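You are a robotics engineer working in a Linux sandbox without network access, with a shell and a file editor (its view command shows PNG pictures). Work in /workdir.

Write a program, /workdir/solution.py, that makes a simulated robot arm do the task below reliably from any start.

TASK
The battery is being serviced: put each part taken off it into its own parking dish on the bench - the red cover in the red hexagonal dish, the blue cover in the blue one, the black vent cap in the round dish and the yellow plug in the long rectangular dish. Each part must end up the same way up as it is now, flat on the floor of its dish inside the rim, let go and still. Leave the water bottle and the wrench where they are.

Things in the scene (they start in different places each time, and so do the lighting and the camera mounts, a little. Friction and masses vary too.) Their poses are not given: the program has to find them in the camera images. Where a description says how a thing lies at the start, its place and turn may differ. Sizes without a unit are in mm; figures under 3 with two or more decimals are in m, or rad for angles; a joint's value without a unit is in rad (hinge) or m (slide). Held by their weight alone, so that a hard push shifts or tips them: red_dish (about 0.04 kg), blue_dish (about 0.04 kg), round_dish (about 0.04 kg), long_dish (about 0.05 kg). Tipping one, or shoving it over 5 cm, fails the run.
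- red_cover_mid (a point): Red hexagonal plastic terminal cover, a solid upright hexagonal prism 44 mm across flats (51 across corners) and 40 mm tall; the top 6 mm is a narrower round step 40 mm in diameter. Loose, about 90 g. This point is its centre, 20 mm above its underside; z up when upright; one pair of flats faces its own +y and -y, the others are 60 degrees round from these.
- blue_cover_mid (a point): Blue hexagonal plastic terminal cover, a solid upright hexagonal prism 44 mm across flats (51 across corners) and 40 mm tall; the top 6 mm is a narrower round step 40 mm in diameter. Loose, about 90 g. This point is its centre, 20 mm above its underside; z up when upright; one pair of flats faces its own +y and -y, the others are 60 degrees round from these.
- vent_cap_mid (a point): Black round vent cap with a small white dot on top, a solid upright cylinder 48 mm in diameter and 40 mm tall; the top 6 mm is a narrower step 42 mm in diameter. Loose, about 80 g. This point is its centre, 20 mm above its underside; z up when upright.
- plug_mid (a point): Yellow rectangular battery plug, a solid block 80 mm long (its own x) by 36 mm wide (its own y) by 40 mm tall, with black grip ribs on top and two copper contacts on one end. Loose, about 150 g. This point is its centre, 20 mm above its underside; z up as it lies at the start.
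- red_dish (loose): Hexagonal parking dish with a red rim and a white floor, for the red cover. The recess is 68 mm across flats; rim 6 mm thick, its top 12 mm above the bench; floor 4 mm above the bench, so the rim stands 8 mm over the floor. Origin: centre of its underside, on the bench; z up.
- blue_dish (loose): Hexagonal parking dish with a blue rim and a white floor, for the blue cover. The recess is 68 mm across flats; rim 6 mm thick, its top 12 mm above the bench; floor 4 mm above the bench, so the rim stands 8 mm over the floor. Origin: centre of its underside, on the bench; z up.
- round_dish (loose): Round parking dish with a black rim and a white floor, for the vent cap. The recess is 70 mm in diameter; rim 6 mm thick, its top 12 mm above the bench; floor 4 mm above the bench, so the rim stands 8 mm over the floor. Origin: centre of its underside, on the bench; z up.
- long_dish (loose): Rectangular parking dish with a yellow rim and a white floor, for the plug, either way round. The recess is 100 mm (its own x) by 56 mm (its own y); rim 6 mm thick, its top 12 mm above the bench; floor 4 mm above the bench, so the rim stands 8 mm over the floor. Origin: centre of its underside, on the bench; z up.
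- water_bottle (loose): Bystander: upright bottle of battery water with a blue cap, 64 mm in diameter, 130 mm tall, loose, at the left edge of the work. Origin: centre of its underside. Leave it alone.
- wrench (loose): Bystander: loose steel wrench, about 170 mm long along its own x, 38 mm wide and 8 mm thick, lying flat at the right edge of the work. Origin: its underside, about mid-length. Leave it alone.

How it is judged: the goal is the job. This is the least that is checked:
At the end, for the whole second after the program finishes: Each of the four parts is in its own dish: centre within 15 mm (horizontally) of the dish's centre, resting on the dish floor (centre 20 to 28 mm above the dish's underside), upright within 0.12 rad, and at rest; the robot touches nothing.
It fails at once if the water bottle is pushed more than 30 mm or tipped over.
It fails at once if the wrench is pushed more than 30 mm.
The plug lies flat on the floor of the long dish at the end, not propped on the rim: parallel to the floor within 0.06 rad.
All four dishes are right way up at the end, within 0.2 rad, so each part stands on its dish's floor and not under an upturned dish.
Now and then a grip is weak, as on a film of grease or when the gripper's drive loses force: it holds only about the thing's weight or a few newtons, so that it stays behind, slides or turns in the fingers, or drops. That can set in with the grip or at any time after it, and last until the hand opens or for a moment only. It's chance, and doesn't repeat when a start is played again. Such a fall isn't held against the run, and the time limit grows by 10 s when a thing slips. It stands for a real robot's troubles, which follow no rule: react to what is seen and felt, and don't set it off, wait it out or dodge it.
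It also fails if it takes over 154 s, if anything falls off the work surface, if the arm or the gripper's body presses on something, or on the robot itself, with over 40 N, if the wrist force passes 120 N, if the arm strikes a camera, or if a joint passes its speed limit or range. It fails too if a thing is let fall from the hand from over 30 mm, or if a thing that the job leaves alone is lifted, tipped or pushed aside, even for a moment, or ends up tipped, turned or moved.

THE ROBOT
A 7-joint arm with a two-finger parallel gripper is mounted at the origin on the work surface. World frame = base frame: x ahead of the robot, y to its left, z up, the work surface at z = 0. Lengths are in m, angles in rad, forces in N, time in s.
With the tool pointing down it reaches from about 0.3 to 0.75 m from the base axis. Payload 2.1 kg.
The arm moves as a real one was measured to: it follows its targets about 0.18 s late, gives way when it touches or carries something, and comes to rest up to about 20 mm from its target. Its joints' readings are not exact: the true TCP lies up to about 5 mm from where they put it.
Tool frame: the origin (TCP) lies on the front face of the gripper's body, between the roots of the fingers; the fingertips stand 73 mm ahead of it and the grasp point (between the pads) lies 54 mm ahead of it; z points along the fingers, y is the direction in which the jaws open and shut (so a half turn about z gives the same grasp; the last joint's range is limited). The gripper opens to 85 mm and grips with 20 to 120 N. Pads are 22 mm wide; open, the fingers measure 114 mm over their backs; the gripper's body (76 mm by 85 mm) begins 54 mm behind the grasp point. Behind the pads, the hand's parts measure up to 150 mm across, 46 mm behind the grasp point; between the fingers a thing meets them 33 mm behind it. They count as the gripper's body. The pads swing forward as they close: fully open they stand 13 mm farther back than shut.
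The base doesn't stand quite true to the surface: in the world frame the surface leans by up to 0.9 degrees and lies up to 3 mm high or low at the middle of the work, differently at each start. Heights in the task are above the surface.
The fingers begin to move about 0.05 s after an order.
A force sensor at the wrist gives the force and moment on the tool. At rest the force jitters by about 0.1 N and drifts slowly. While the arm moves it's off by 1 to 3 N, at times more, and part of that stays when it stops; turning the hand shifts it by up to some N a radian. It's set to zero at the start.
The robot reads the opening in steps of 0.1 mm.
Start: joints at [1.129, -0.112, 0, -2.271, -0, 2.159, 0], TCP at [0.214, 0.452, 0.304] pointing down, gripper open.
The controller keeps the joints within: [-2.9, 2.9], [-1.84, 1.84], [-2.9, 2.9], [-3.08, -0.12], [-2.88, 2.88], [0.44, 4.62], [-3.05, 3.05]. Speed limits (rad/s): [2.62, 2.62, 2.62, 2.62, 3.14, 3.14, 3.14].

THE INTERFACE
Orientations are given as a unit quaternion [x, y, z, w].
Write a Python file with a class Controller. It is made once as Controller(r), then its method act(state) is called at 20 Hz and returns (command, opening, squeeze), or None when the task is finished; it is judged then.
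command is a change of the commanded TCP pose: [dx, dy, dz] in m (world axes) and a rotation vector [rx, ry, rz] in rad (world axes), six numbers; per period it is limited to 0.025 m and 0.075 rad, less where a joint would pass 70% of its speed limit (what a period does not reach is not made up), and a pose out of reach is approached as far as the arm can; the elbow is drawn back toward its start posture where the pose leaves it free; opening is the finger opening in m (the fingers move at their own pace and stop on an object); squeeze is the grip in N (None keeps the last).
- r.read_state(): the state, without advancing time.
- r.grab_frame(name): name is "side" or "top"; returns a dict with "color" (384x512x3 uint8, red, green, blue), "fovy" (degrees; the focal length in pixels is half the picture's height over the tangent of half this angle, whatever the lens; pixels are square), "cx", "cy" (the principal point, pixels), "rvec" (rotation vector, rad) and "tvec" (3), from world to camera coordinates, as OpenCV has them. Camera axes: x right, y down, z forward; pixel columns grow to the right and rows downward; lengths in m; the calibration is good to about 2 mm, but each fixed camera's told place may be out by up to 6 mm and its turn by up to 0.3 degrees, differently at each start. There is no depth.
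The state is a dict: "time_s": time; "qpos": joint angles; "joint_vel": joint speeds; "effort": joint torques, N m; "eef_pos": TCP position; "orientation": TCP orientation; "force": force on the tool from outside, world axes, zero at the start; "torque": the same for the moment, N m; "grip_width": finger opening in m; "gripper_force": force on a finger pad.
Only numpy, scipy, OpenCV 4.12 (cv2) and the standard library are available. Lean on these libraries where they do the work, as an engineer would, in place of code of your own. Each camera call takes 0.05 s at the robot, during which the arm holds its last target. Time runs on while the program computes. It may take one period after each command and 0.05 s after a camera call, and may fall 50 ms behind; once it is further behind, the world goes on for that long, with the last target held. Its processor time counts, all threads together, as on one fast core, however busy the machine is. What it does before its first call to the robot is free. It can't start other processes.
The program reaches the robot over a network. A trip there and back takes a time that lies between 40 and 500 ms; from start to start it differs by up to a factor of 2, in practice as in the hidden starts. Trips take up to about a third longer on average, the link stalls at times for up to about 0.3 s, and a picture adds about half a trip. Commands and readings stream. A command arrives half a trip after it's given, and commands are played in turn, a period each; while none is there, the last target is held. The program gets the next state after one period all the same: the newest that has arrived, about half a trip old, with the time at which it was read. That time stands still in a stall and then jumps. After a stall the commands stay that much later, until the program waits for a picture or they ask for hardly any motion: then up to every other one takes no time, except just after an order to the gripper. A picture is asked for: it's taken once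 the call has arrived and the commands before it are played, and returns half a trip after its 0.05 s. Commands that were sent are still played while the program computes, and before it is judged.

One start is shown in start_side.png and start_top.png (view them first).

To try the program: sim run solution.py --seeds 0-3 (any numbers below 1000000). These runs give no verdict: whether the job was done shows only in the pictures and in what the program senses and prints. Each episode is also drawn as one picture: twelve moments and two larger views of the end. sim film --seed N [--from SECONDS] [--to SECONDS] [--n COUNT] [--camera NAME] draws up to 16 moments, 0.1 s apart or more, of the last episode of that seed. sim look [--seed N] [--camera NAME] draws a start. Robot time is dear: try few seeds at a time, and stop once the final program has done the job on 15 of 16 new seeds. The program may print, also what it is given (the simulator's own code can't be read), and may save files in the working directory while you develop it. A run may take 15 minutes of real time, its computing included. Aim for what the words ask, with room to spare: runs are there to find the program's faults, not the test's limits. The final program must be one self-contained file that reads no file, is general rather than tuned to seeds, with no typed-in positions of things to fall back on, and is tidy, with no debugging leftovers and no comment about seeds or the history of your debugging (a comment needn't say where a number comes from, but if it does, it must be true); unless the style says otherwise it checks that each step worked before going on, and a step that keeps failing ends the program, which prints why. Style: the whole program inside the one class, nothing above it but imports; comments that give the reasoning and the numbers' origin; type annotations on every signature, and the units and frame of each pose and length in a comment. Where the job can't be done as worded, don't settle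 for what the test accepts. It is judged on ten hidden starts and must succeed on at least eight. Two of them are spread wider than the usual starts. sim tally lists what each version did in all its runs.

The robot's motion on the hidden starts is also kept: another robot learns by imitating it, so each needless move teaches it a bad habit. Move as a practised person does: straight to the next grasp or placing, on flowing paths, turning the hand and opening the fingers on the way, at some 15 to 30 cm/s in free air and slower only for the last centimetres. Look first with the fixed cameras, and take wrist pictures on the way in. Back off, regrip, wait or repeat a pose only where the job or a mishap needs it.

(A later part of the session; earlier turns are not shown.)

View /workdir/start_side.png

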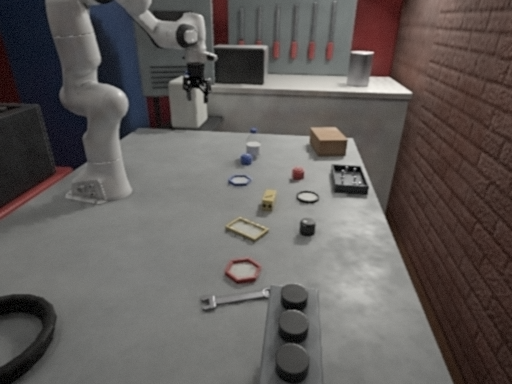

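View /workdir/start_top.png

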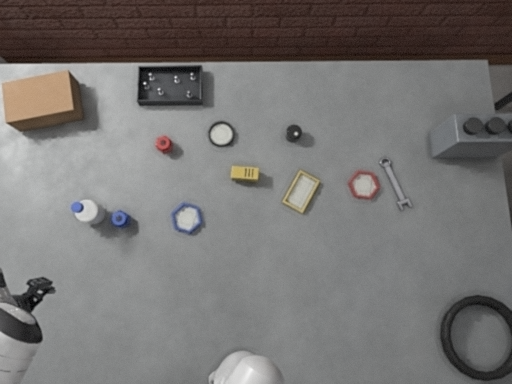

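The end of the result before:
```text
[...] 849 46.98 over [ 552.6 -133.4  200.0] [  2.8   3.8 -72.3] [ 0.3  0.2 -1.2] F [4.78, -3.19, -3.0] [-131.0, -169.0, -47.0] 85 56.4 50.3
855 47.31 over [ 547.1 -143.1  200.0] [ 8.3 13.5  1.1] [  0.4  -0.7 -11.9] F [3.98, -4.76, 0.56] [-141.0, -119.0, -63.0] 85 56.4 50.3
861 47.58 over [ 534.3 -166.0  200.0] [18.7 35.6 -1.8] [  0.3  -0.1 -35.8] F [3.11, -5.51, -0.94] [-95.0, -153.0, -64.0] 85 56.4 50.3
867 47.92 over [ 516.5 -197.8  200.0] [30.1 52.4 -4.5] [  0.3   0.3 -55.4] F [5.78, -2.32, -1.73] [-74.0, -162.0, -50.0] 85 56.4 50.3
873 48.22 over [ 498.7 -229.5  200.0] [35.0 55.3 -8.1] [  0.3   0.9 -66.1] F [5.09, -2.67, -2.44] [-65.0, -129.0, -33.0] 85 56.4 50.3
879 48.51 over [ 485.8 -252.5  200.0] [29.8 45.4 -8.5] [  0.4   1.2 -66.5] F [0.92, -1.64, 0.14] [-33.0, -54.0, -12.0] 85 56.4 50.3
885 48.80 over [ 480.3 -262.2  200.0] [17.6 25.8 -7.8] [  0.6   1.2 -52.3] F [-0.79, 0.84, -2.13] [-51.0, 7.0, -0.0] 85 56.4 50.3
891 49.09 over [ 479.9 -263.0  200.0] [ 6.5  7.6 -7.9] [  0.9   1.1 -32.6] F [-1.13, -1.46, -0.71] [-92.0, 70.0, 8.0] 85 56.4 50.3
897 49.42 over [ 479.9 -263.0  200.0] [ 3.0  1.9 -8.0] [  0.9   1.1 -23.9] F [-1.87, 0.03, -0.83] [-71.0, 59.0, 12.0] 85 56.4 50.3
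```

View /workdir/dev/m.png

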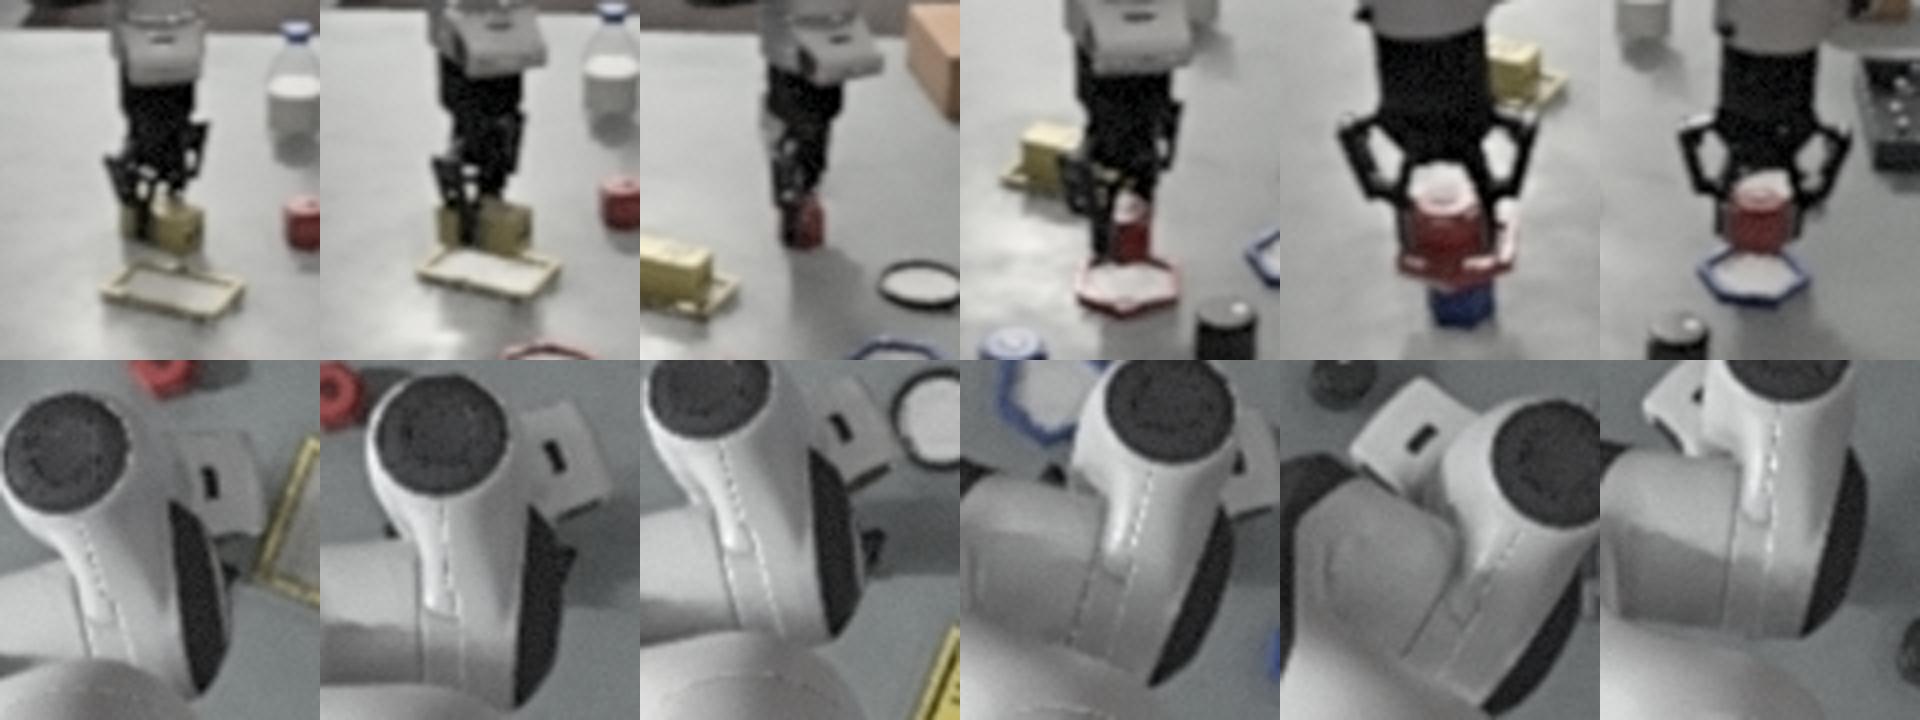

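```bash
cd /workdir/dev; cat > dyn.py <<'E'
import pickle,numpy as np
from scipy.spatial.transform import Rotation as R
from scipy.optimize import least_squares
np.set_printoptions(precision=3,suppress=True,linewidth=200)
DH=[(0,.333,0),(0,0,-1),(0,.316,1),(.0825,0,1),(-.0825,.384,-1),(0,0,1),(.088,0,1)]
def fk(q,L=.107):
    T=np.eye(4); o=[];z=[]
    for (a,d,al),t in zip(DH,q):
        ca,sa=np.cos(al*np.pi/2),np.sin(al*np.pi/2); c,s=np.cos(t),np.sin(t)
        T=T@np.array([[c,-s,0,a],[s*ca,c*ca,-sa,-d*sa],[s*sa,c*sa,ca,d*ca],[0,0,0,1]]); o.append(T[:3,3]); z.append(T[:3,2])
    p=T[:3,3]+L*T[:3,2]; z=np.array(z)
    return p,T[:3,:3],np.vstack([np.cross(z,p-np.array(o)).T,z.T])
if __name__=='__main__':
    log,pics,P=pickle.load(open('exp.pkl','rb'))
    for k in (0,100,500,700):
        st=log[k][0]; p,Rm,J=fk(st['qpos']); print(Rm.T@(st['eef_pos']-p),(R.from_matrix(Rm).inv()*R.from_quat(st['orientation'])).as_rotvec(),st['qpos'])
    for k in list(range(20,130,3))+list(range(204,262,3)):
        st=log[k][0]; print(k,st['joint_vel'],st['qpos'][[2,4]],st['effort'][[0,2,4,6]])
E
python3 dyn.py
```

```text
[ 0.    -0.     0.101] [ 0.  0. -0.] [ 1.129 -0.109  0.    -2.272 -0.     2.159  0.   ]
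[-0.    -0.     0.101] [ 0. -0.  0.] [ 0.47   0.017 -0.154 -2.458 -0.009  2.469  0.838]
[-0.    -0.     0.101] [ 0. -0.  0.] [ 0.23   0.398  0.036 -1.953 -0.003  2.343  0.506]
[-0.    -0.     0.101] [ 0. -0.  0.] [-0.123  0.313 -0.105 -2.148  0.035  2.443  0.256]
20 [ 0.001  0.     0.     0.     0.001 -0.     0.   ] [ 0. -0.] [-0.107 -0.219  0.654  0.017]
23 [-0.001 -0.     0.     0.    -0.    -0.    -0.   ] [0. 0.] [-0.106 -0.215  0.66   0.015]
26 [-0.    -0.001  0.    -0.    -0.001 -0.     0.001] [-0. -0.] [-0.384 -0.491  0.681  0.105]
29 [-0.     0.    -0.013 -0.012 -0.    -0.     0.001] [-0. -0.] [-1.464 -1.461  0.743  0.467]
32 [-0.091 -0.001 -0.06  -0.073  0.     0.006  0.201] [-0.007  0.   ] [-2.341 -2.249  0.613  0.593]
35 [-0.193 -0.017 -0.115 -0.172 -0.001  0.119  0.363] [-0.021  0.   ] [-2.471 -2.327  0.377  0.61 ]
38 [-0.272 -0.068 -0.154 -0.254 -0.001  0.166  0.473] [-0.037 -0.   ] [-2.497 -2.29   0.125  0.637]
41 [-0.381 -0.106 -0.201 -0.314 -0.032  0.21   0.607] [-0.068 -0.001] [-2.288 -1.944 -0.162  0.643]
44 [-0.464 -0.056 -0.234 -0.286 -0.063  0.245  0.687] [-0.105 -0.01 ] [-1.87  -1.371 -0.121  0.632]
47 [-0.498  0.002 -0.245 -0.225 -0.047  0.255  0.695] [-0.139 -0.018] [-1.473 -0.857 -0.117  0.622]
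50 [-0.485  0.031 -0.238 -0.142 -0.014  0.224  0.657] [-0.176 -0.023] [-0.989 -0.249 -0.11   0.589]
53 [-0.424  0.171 -0.2    0.002 -0.     0.197  0.588] [-0.212 -0.023] [-0.627  0.165  0.15   0.578]
56 [-0.344  0.215 -0.143  0.002  0.     0.216  0.496] [-0.238 -0.023] [-0.401  0.328  0.677  0.551]
59 [-0.265  0.217 -0.075  0.073  0.001  0.128  0.381] [-0.254 -0.023] [-0.275  0.338  1.165  0.522]
62 [-0.183  0.163 -0.002  0.104  0.013  0.044  0.239] [-0.26  -0.023] [-0.325  0.117  1.488  0.499]
65 [-0.08   0.086  0.     0.066  0.021  0.009  0.104] [-0.26  -0.019] [-0.618  0.567  1.444  0.493]
68 [-0.059  0.02   0.045  0.021  0.006  0.     0.036] [-0.258 -0.017] [-0.904  0.82   1.45   0.505]
71 [-0.07  -0.001  0.082  0.003  0.001 -0.     0.02 ] [-0.248 -0.017] [-1.204  0.435  1.471  0.503]
74 [-0.076 -0.     0.082  0.     0.001  0.     0.006] [-0.236 -0.017] [-1.314  0.316  1.477  0.512]
77 [-0.077 -0.     0.076 -0.     0.001 -0.    -0.001] [-0.225 -0.017] [-1.266  0.352  1.474  0.509]
80 [-0.073  0.001  0.071 -0.    -0.001 -0.001 -0.   ] [-0.214 -0.017] [-1.23   0.383  1.477  0.504]
83 [-0.069  0.     0.067 -0.001 -0.    -0.     0.   ] [-0.203 -0.017] [-1.24   0.374  1.474  0.51 ]
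86 [-0.064  0.     0.065  0.     0.    -0.001 -0.   ] [-0.193 -0.017] [-1.246  0.361  1.475  0.508]
89 [-0.061  0.001  0.061 -0.001 -0.     0.001  0.   ] [-0.184 -0.017] [-1.244  0.355  1.471  0.506]
92 [-0.057  0.001  0.057 -0.     0.    -0.     0.001] [-0.174 -0.017] [-1.243  0.358  1.471  0.509]
95 [-0.055  0.017  0.055 -0.     0.007  0.023  0.   ] [-0.167 -0.016] [-1.225  0.366  1.479  0.481]
98 [-0.051  0.16   0.054  0.001  0.039  0.182  0.001] [-0.158 -0.013] [-1.18   0.363  1.481  0.34 ]
101 [-0.05   0.313  0.061 -0.018  0.064  0.34   0.   ] [-0.151 -0.006] [-1.194  0.292  1.456  0.187]
104 [-0.052  0.435  0.072 -0.032  0.078  0.442  0.001] [-0.139  0.006] [-1.283  0.029  1.405 -0.034]
107 [-0.054  0.382  0.071  0.     0.054  0.344  0.   ] [-0.128  0.017] [-1.377 -0.224  1.34  -0.149]
110 [-0.047  0.198  0.053  0.     0.013  0.169  0.   ] [-0.119  0.022] [-1.386 -0.314  1.317 -0.143]
113 [-0.041  0.009  0.038  0.001  0.     0.007 -0.001] [-0.112  0.022] [-1.326 -0.226  1.235 -0.12 ]
116 [-0.036 -0.002  0.034  0.001 -0.     0.002  0.   ] [-0.107  0.022] [-1.278 -0.13   1.131 -0.11 ]
119 [-0.033  0.001  0.032  0.     0.     0.001  0.   ] [-0.102  0.022] [-1.296 -0.122  1.053 -0.101]
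122 [-0.031  0.     0.031 -0.    -0.     0.001  0.   ] [-0.097  0.022] [-1.311 -0.098  0.961 -0.092]
125 [-0.031 -0.     0.03   0.     0.     0.     0.   ] [-0.094  0.022] [-1.316 -0.084  0.906 -0.082]
128 [-0.028 -0.001  0.027 -0.     0.    -0.    -0.001] [-0.089  0.022] [-1.313 -0.041  0.812 -0.067]
204 [-0.    -0.     0.    -0.    -0.001 -0.    -0.   ] [-0.03   0.022] [-1.289  0.378 -0.13  -0.007]
207 [-0.001  0.     0.001 -0.    -0.     0.    -0.001] [-0.03   0.022] [-1.284  0.38  -0.134 -0.011]
210 [-0.001 -0.     0.     0.    -0.     0.001 -0.001] [-0.03   0.022] [-1.291  0.384 -0.136 -0.002]
213 [-0.002  0.001  0.003  0.003  0.001 -0.    -0.   ] [-0.03   0.022] [-1.276  0.38  -0.173  0.   ]
216 [-0.    -0.069  0.003  0.031  0.    -0.067  0.001] [-0.029  0.022] [-1.307  0.301 -0.239  0.025]
219 [-0.001 -0.338 -0.     0.052 -0.    -0.404  0.   ] [-0.029  0.022] [-1.326  0.267 -0.324  0.037]
222 [-0.004 -0.423  0.     0.013 -0.    -0.404 -0.   ] [-0.029  0.022] [-1.357  0.257 -0.355  0.045]
225 [-0.008 -0.275  0.002 -0.    -0.007 -0.236  0.001] [-0.029  0.021] [-1.324  0.294 -0.306  0.064]
228 [-0.008 -0.072  0.004  0.    -0.003 -0.056  0.001] [-0.029  0.021] [-1.322  0.276 -0.292  0.044]
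231 [-0.023  0.001  0.001  0.001 -0.014 -0.005  0.   ] [-0.028  0.019] [-1.642 -0.07  -0.283 -0.21 ]
234 [-0.076  0.     0.    -0.006 -0.017  0.001 -0.093] [-0.028  0.016] [-2.034 -0.791 -0.237 -0.581]
237 [-0.156  0.001  0.    -0.015  0.    -0.001 -0.29 ] [-0.028  0.016] [-2.154 -1.654 -0.18  -0.557]
240 [-0.181 -0.001 -0.056 -0.016 -0.    -0.    -0.427] [-0.032  0.016] [-2.022 -1.818 -0.088 -0.544]
243 [-0.195  0.001 -0.087 -0.012  0.    -0.    -0.495] [-0.042  0.016] [-1.661 -1.469 -0.021 -0.529]
246 [-0.192  0.    -0.086 -0.006 -0.    -0.001 -0.491] [-0.057  0.016] [-1.186 -1.051  0.056 -0.504]
249 [-0.164 -0.    -0.064 -0.    -0.001 -0.001 -0.41 ] [-0.069  0.016] [-0.839 -0.767  0.109 -0.484]
252 [-0.124  0.001 -0.034  0.     0.    -0.    -0.291] [-0.076  0.016] [-0.665 -0.619  0.128 -0.482]
255 [-0.073  0.    -0.004 -0.    -0.     0.    -0.153] [-0.079  0.016] [-0.628 -0.595  0.12  -0.478]
258 [-0.019  0.     0.001 -0.     0.    -0.001 -0.05 ] [-0.079  0.016] [-0.919 -0.549  0.099 -0.482]
261 [-0.001 -0.     0.    -0.     0.    -0.    -0.005] [-0.079  0.016] [-1.239 -0.405  0.069 -0.51 ]
```

```bash
cd /workdir/dev; cat > arm.py <<'E'
import pickle,numpy as np
from scipy.spatial.transform import Rotation as R
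from scipy.optimize import least_squares
from dyn import DH
np.set_printoptions(precision=3,suppress=True,linewidth=200)
MS=[2.9,2.9,2.2,2.6,2.3,1.8,1.7]; COM=[(0,0,-.05),(0,-.07,.03),(.04,.025,-.04),(-.04,.04,.025),(0,.04,-.11),(.05,0,0),(0,0,.13)]
Q0=np.array([1.129,-.112,0,-2.271,0,2.159,0])
def kin(q,mass=False):
    T=np.eye(4); Ts=[]
    for (a,d,al),t in zip(DH,q):
        ca,sa=(1,0) if al==0 else (0,al); c,s=np.cos(t),np.sin(t)
        T=T@np.array([[c,-s,0,a],[s*ca,c*ca,-sa,-d*sa],[s*sa,c*sa,ca,d*ca],[0,0,0,1]]); Ts.append(T)
    Ts=np.array(Ts); o=Ts[:,:3,3]; z=Ts[:,:3,2]; p=o[-1]+.208*z[-1]
    J=np.vstack([np.cross(z,p-o).T,z.T])
    if not mass: return p,T[:3,:3],J
    M=np.zeros((7,7))
    for i in range(7):
        c=o[i]+Ts[i,:3,:3]@COM[i]; Jv=np.cross(z[:i+1],c-o[:i+1]); M[:i+1,:i+1]+=MS[i]*Jv@Jv.T+.01*z[:i+1]@z[:i+1].T
    Jf=np.vstack([np.cross(z,o[-1]+.107*z[-1]-o).T,z.T])
    return p,T[:3,:3],J,Jf,M
def ik(q,p,Rm,null=.02):
    for it in range(3):
        p0,R0,J=kin(q); e=np.r_[p-p0,R.from_matrix(Rm@R0.T).as_rotvec()]; Ji=np.linalg.pinv(J)
        q=q+Ji@e+(null*(np.eye(7)-Ji@J)@(Q0-q) if it==0 else 0)
    return q
KQ=np.array([40,30,50,25,35,25,10.]); DQ=np.array([4,6,5,5,3,2,1.]); KX=np.array([750]*3+[15]*3); DX=np.array([37]*3+[2]*3)
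def step(q,v,qc,mats,th,F,dt):
    J,Jf,M=mats; f=th[:7]; b=th[7:14]
    K=(Jf.T*KX*np.r_[[th[14]]*3,[th[19]]*3])@Jf+np.diag(KQ*th[15]); D=(Jf.T*DX*th[16])@Jf+np.diag(DQ*th[17]+b); M=M+np.eye(7)*th[18]
    A=M/dt+D+K*dt; rhs=M@v/dt+K@(qc-q)+J[:3].T@(F+th[20:23])
    w=v
    for _ in range(3): w=np.linalg.solve(A+np.diag(f/(np.abs(w)+.003)),rhs)
    return q+w*dt,w
if __name__=='__main__':
    from multiprocessing import Pool
    log,pics,P=pickle.load(open('exp.pkl','rb')); log=log[:782]
    t=np.array([l[0]['time_s'] for l in log]); n=len(t)
    lag=t-np.arange(n)*.05; brk=[0,1,204,324,625,745,n]; clk=np.arange(n)*.05
    for a,b in zip(brk,brk[1:]): clk[a:b]+=np.percentile(lag[a:b],70)
    q=Q0; QC=[]
    for l in log:
        c=l[1]; q=ik(q,c[:3],R.from_euler('xz',[np.pi,c[3]]).as_matrix(),.022); QC.append(q)
    QC=np.array(QC); Q=np.array([l[0]['qpos'] for l in log]); dt=.025; T=np.arange(0,t[-1],dt)
    Qi=np.array([np.interp(T,t,c) for c in Q.T]).T; mats=[kin(q,True)[2:] for q in Qi]; Js=np.array([kin(q)[2] for q in Q])
    load=np.where((T>12.6)&(T<20.75),-1.5,np.where(T>35.3,-.9,0))
    V=np.array([l[0]['joint_vel'] for l in log]); sp=np.linalg.norm(np.einsum('nij,nj->ni',Js[:,:3],V),axis=1)
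    from scipy.ndimage import maximum_filter1d
    w=1/(1+maximum_filter1d(sp,5)/.02); w[358:400]=0
    def sim(th):
        qc=np.array([np.interp(T,clk+th[23],c) for c in QC.T]).T; q=Q[0]; v=np.zeros(7); o=[]
        for k in range(len(T)):
            q,v=step(q,v,qc[k],mats[k],th,np.array([0,0,load[k]]),dt); o.append(q)
        dq=np.array([np.interp(t,T,c) for c in np.array(o).T]).T-Q
        return np.einsum('nij,nj->ni',Js,dq)*[1e3,1e3,1e3,200,200,200]
    def res(th): return np.r_[(sim(th)*w[:,None]).ravel(),(th-th0)*2]
    th0=np.r_[1.2,1.2,.9,1.2,.7,.4,.5,[.5]*7,1,1,1,1,.15,1,0,0,-1,.4]
    with Pool(4) as pool:
        def jac(th):
            r=pool.map(res,[th]+[th+.02*e for e in np.eye(len(th))]); return (np.array(r[1:])-r[0]).T/.02
        r=least_squares(res,th0,jac,bounds=(np.r_[np.zeros(20),-9,-9,-9,0],20),loss='soft_l1',max_nfev=25)
    print(r.x); e=sim(r.x); print(np.sqrt((e[w>.7]**2).mean(0))); np.save('th.npy',r.x)
    for k in (80,122,178,265,295,320,350,475,518,572,685,715,740,775): print(k,e[k,:3],(log[k][0]['eef_pos']-log[k][1][:3])*1e3)
E
time OMP_NUM_THREADS=1 python3 arm.py
```

```text
[ 0.448  2.347  0.183  2.593  2.153  0.527  0.475 10.891  2.021 14.868  0.     7.233 11.903  4.441  0.     1.772  0.346  0.     0.858  0.044 -0.153  0.26   1.672  0.243]
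[2.805 1.301 2.723 2.332 2.12  2.114]
80 [-1.637 -0.046  0.869] [-7.273 -3.189 -0.555]
122 [ 1.766 -0.258 -0.785] [-4.44  -0.853 -2.99 ]
178 [-0.365 -0.2    1.553] [-7.969 -0.993  1.848]
265 [ 0.493 -3.174  3.379] [ 1.753  3.923 -7.307]
295 [8.269 0.672 5.887] [-4.99   2.36  -5.162]
320 [4.411 1.287 0.46 ] [-9.115  2.251 -1.419]
350 [ 1.621  1.838 -2.05 ] [-9.841  2.196 10.171]
475 [-0.285 -1.701 -1.006] [-5.4    0.079 -2.236]
518 [ 1.244  0.273 -2.154] [-5.643 -0.146 -4.21 ]
572 [-0.575  0.352  1.951] [-8.269 -1.243  0.491]
685 [-4.815 -4.626  0.615] [ 2.486  0.092 -6.754]
715 [ 6.126 -1.607  4.665] [-3.325  2.721 -4.788]
740 [ 2.207 -1.909 -3.166] [-7.538  4.7   -1.76 ]
775 [-0.353 -1.474 -6.555] [-8.611  5.082 10.158]

real	0m22.499s
user	1m9.601s
sys	0m0.316s
```

```bash
cd /workdir/dev; python3 - <<'E'
s=open('arm.py').read()
s=s.replace("""    w=v
    for _ in range(3): w=np.linalg.solve(A+np.diag(f/(np.abs(w)+.003)),rhs)
""","""    sg=np.where(np.abs(v)>1e-3,np.sign(v),0)
    for _ in range(8):
        w=np.linalg.solve(A+np.diag((sg==0)*f/1e-3),rhs-f*sg)
        new=np.where(sg==0,np.sign(w)*(np.abs(w)>1e-3),sg*(w*sg>0))
        if (new==sg).all(): break
        sg=new
""").replace("(th-th0)*2]","(th-th0)*4]").replace("max_nfev=25","max_nfev=60,x_scale=np.abs(th0)+.3").replace(".02*e for",".03*e for").replace(".T/.02",".T/.03")
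open('arm.py','w').write(s)
E
time OMP_NUM_THREADS=1 python3 arm.py
```

```text
[ 1.066  5.525  0.336  1.917  5.088  0.     1.155  0.551  1.554  0.45   0.48   0.632  0.002  1.287  0.029  5.023  0.     2.165  0.502  5.035 -0.785  0.458  5.362  0.468]
[2.78  1.554 5.463 2.735 3.713 2.616]
80 [ 6.565 -0.049 14.14 ] [-7.273 -3.189 -0.555]
122 [ 5.487  1.53  11.267] [-4.44  -0.853 -2.99 ]
178 [2.09  0.069 1.328] [-7.969 -0.993  1.848]
265 [0.75  0.453 0.587] [ 1.753  3.923 -7.307]
295 [ 2.177 -0.966  4.01 ] [-4.99   2.36  -5.162]
320 [0.769 0.625 0.86 ] [-9.115  2.251 -1.419]
350 [ 0.353  0.619 -0.46 ] [-9.841  2.196 10.171]
475 [-1.131 -4.793 -0.878] [-5.4    0.079 -2.236]
518 [ 0.462  0.549 -0.499] [-5.643 -0.146 -4.21 ]
572 [0.495 0.667 0.951] [-8.269 -1.243  0.491]
685 [ -3.62   -1.873 -11.274] [ 2.486  0.092 -6.754]
715 [-2.306 -0.821 -2.215] [-3.325  2.721 -4.788]
740 [-4.168 -1.697 -6.169] [-7.538  4.7   -1.76 ]
775 [-4.    -1.342 -8.284] [-8.611  5.082 10.158]

real	0m20.066s
user	0m59.605s
sys	0m0.187s
```

```bash
cd /workdir/dev; python3 - <<'E'
s=open('arm.py').read()
a=s.index("    with Pool(4)")
open('arm_chk.py','w').write(s[:a]+"""
    for f,kx,kq,dx,dq,dl in ((1,1,1,1,1,.35),(1,.5,1,1,1,.35),(1,0,8,0,6,.35)):
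        th=th0.copy(); th[:7]*=f; th[14:18]=kx,kq,dx,dq; th[23]=dl
        e=sim(th); print(np.sqrt((e[w>.7]**2).mean(0)))
        for k in (45,80,102,122,178,222,240,265,295,320,350,475,518,572,685,715,740,775):
            m=(log[k][0]['eef_pos']-log[k][1][:3])*1e3; print(k,(e[k,:3]+m).round(1),m.round(1))
""")
E
OMP_NUM_THREADS=1 python3 arm_chk.py
```

```text
[ 5.179  3.846 15.248  3.959  6.794  3.778]
45 [-76.9 101.   32.6] [-93.7 128.2  37.3]
80 [-4.8 -1.7  0.7] [-7.3 -3.2 -0.6]
102 [-5.5 -0.1 43.4] [-2.8 -1.  62.5]
122 [-4.8 -2.  -4.7] [-4.4 -0.9 -3. ]
178 [-10.9  -3.   -9.3] [-8.  -1.   1.8]
222 [  3.2  -3.4 -27.4] [ -0.5   4.7 -36.8]
240 [ -7.8  54.4 -10.4] [-8.5 68.3 -6.1]
265 [-0.4  0.4 -9.9] [ 1.8  3.9 -7.3]
295 [ -8.7  -0.8 -14.6] [-5.   2.4 -5.2]
320 [-12.3  -0.  -13. ] [-9.1  2.3 -1.4]
350 [-14.4   0.2  -4.5] [-9.8  2.2 10.2]
475 [ -8.7  -6.6 -23.8] [-5.4  0.1 -2.2]
518 [-11.6  -5.9 -23.1] [-5.6 -0.1 -4.2]
572 [-14.2  -7.  -18.4] [-8.3 -1.2  0.5]
685 [ -4.7  -0.1 -19.7] [ 2.5  0.1 -6.8]
715 [-12.8   0.7 -25.5] [-3.3  2.7 -4.8]
740 [-17.5   1.7 -24.4] [-7.5  4.7 -1.8]
775 [-19.6   2.5 -16.4] [-8.6  5.1 10.2]
[ 6.756  3.965 15.11   4.047  7.423  3.724]
45 [-84.7 117.4  35.9] [-93.7 128.2  37.3]
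80 [-7.9 -2.1  0.7] [-7.3 -3.2 -0.6]
102 [-3.4 -0.5 54.7] [-2.8 -1.  62.5]
122 [-5.3 -2.3 -4.3] [-4.4 -0.9 -3. ]
178 [-13.5  -3.8  -8.7] [-8.  -1.   1.8]
222 [ -2.2  -5.3 -43.3] [ -0.5   4.7 -36.8]
240 [ -8.8  63.7 -12.2] [-8.5 68.3 -6.1]
265 [  0.8   2.6 -11.8] [ 1.8  3.9 -7.3]
295 [ -8.7   0.1 -13.9] [-5.   2.4 -5.2]
320 [-15.7   0.6 -13.2] [-9.1  2.3 -1.4]
350 [-17.5   0.7  -3.9] [-9.8  2.2 10.2]
475 [-11.1  -8.4 -24.2] [-5.4  0.1 -2.2]
518 [-14.3  -5.7 -23.5] [-5.6 -0.1 -4.2]
572 [-17.1  -6.9 -18. ] [-8.3 -1.2  0.5]
685 [ -2.6   0.2 -22.2] [ 2.5  0.1 -6.8]
715 [-12.3   1.6 -24.5] [-3.3  2.7 -4.8]
740 [-19.1   2.9 -25.2] [-7.5  4.7 -1.8]
775 [-21.5   3.7 -15.6] [-8.6  5.1 10.2]
[ 4.524  2.425 16.747  2.83   7.372  3.022]
45 [-74.4 107.3  40.5] [-93.7 128.2  37.3]
80 [-3.  -1.5 -1.6] [-7.3 -3.2 -0.6]
102 [ 6.9  4.6 55.3] [-2.8 -1.  62.5]
122 [-2.4 -1.1 -3.7] [-4.4 -0.9 -3. ]
178 [ -9.2  -2.6 -12.2] [-8.  -1.   1.8]
222 [ -7.9  -8.3 -39.8] [ -0.5   4.7 -36.8]
240 [-11.6  55.3 -10.6] [-8.5 68.3 -6.1]
265 [-4.3 -1.1 -9.4] [ 1.8  3.9 -7.3]
295 [ -7.    0.3 -12.2] [-5.   2.4 -5.2]
320 [-11.4   1.  -16.2] [-9.1  2.3 -1.4]
350 [-12.4   1.4  -6.6] [-9.8  2.2 10.2]
475 [ -8.4  -3.9 -25.3] [-5.4  0.1 -2.2]
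518 [ -9.8  -3.3 -21.6] [-5.6 -0.1 -4.2]
572 [-12.4  -4.4 -21.3] [-8.3 -1.2  0.5]
685 [ -7.    1.4 -20.3] [ 2.5  0.1 -6.8]
715 [-11.3   2.1 -22.9] [-3.3  2.7 -4.8]
740 [-15.6   2.8 -27.7] [-7.5  4.7 -1.8]
775 [-16.7   3.5 -18.5] [-8.6  5.1 10.2]
```

```bash
cd /workdir/dev; python3 - <<'E'
s=open('arm.py').read()
a=s.index("    with Pool(4)")
open('arm_chk.py','w').write(s[:a]+"""
    for k in (80,122,178,265,320,475,572,740): print(k,QC[k],Q[k]-QC[k],kin(QC[k])[0]-log[k][1][:3],kin(Q[k])[0]-log[k][0]['eef_pos'])
""")
E
OMP_NUM_THREADS=1 python3 arm_chk.py
```

```text
80 [ 0.693  0.004 -0.377 -2.438  0.002  2.442  0.848] [-0.163 -0.016  0.163 -0.019 -0.019 -0.006 -0.01 ] [ 0.  0. -0.] [-0. -0. -0.]
122 [ 0.74   0.235 -0.399 -2.457  0.2    2.667  0.707] [-0.319 -0.017  0.302 -0.008 -0.178  0.     0.131] [-0. -0.  0.] [-0. -0. -0.]
178 [ 0.767  0.337 -0.41  -2.421  0.322  2.712  0.617] [-0.404 -0.05   0.368 -0.029 -0.3    0.012  0.221] [ 0.  0. -0.] [-0. -0. -0.]
265 [ 0.653  0.111 -0.564 -2.447  0.104  2.539  0.345] [-0.484  0.006  0.485  0.007 -0.089  0.014  0.091] [ 0.  0. -0.] [-0. -0. -0.]
320 [ 0.604  0.25  -0.5   -2.432  0.249  2.639  0.237] [-0.481 -0.045  0.461 -0.027 -0.233  0.011  0.19 ] [0. 0. 0.] [-0. -0. -0.]
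475 [ 0.648  0.399 -0.413 -1.917  0.206  2.275  0.385] [-0.432 -0.045  0.464 -0.036 -0.209  0.041  0.121] [ 0.  0. -0.] [ 0.  0. -0.]
572 [ 0.574  0.625 -0.323 -1.897  0.305  2.474  0.322] [-0.328 -0.047  0.34  -0.032 -0.309  0.02   0.185] [0. 0. 0.] [-0.  0. -0.]
740 [ 0.274  0.447 -0.503 -2.142  0.36   2.509  0.016] [-0.449 -0.067  0.449 -0.033 -0.324  0.033  0.24 ] [0. 0. 0.] [-0.  0. -0.]
```

```bash
cd /workdir/dev; python3 - <<'E'
s=open('arm.py').read()
s=s.replace("null*(np.eye(7)-Ji@J)@(Q0-q)","null*(np.eye(7)-Ji@J)[:,2]*(-q[2])").replace("as_matrix(),.022)","as_matrix(),.1)").replace("null=.02)","null=.1)")
s=s.replace("    def sim(th):","    for k in (50,65,80,122,178,265,320,475): print(k,QC[k,2],Q[k,2])\n    def sim(th):")
open('arm.py','w').write(s)
E
time OMP_NUM_THREADS=1 python3 arm.py
```

```text
50 -0.17933468642523964 -0.17626693131538912
65 -0.09556660551884001 -0.26002115294912587
80 -0.04428409907665813 -0.214310316934547
122 -0.005978103544527309 -0.09736143227370143
178 -0.0009099678406614826 -0.042030840776874634
265 -0.020669700021140283 -0.07892101368409969
320 -0.001843598144898899 -0.038977428049890385
475 0.00994799936489262 0.05093841758084084
[ 0.901  1.285  0.752  1.077  0.621  0.617  0.623  0.402  0.716  0.656  0.501  0.804  0.214  0.685  0.591  0.936  0.758  0.716  0.088  1.431 -0.222  0.728 -2.116  0.442]
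[0.28  0.581 0.437 0.794 0.191 1.426]
80 [-0.313  0.716  0.713] [-7.273 -3.189 -0.555]
122 [ 0.156 -0.314  0.172] [-4.44  -0.853 -2.99 ]
178 [ 0.192 -0.859  0.13 ] [-7.969 -0.993  1.848]
265 [-0.293 -0.709  0.301] [ 1.753  3.923 -7.307]
295 [0.264 0.397 0.507] [-4.99   2.36  -5.162]
320 [0.104 0.027 0.258] [-9.115  2.251 -1.419]
350 [ 0.284 -0.156  0.818] [-9.841  2.196 10.171]
475 [-0.397 -0.825 -0.275] [-5.4    0.079 -2.236]
518 [ 0.161 -0.389  0.547] [-5.643 -0.146 -4.21 ]
572 [-0.063 -0.027  0.279] [-8.269 -1.243  0.491]
685 [ 0.132  1.269 -0.147] [ 2.486  0.092 -6.754]
715 [ 0.04   1.13  -0.424] [-3.325  2.721 -4.788]
740 [-0.239  0.013 -0.275] [-7.538  4.7   -1.76 ]
775 [ 0.107 -0.531  0.031] [-8.611  5.082 10.158]

real	0m19.831s
user	1m0.295s
sys	0m0.194s
```

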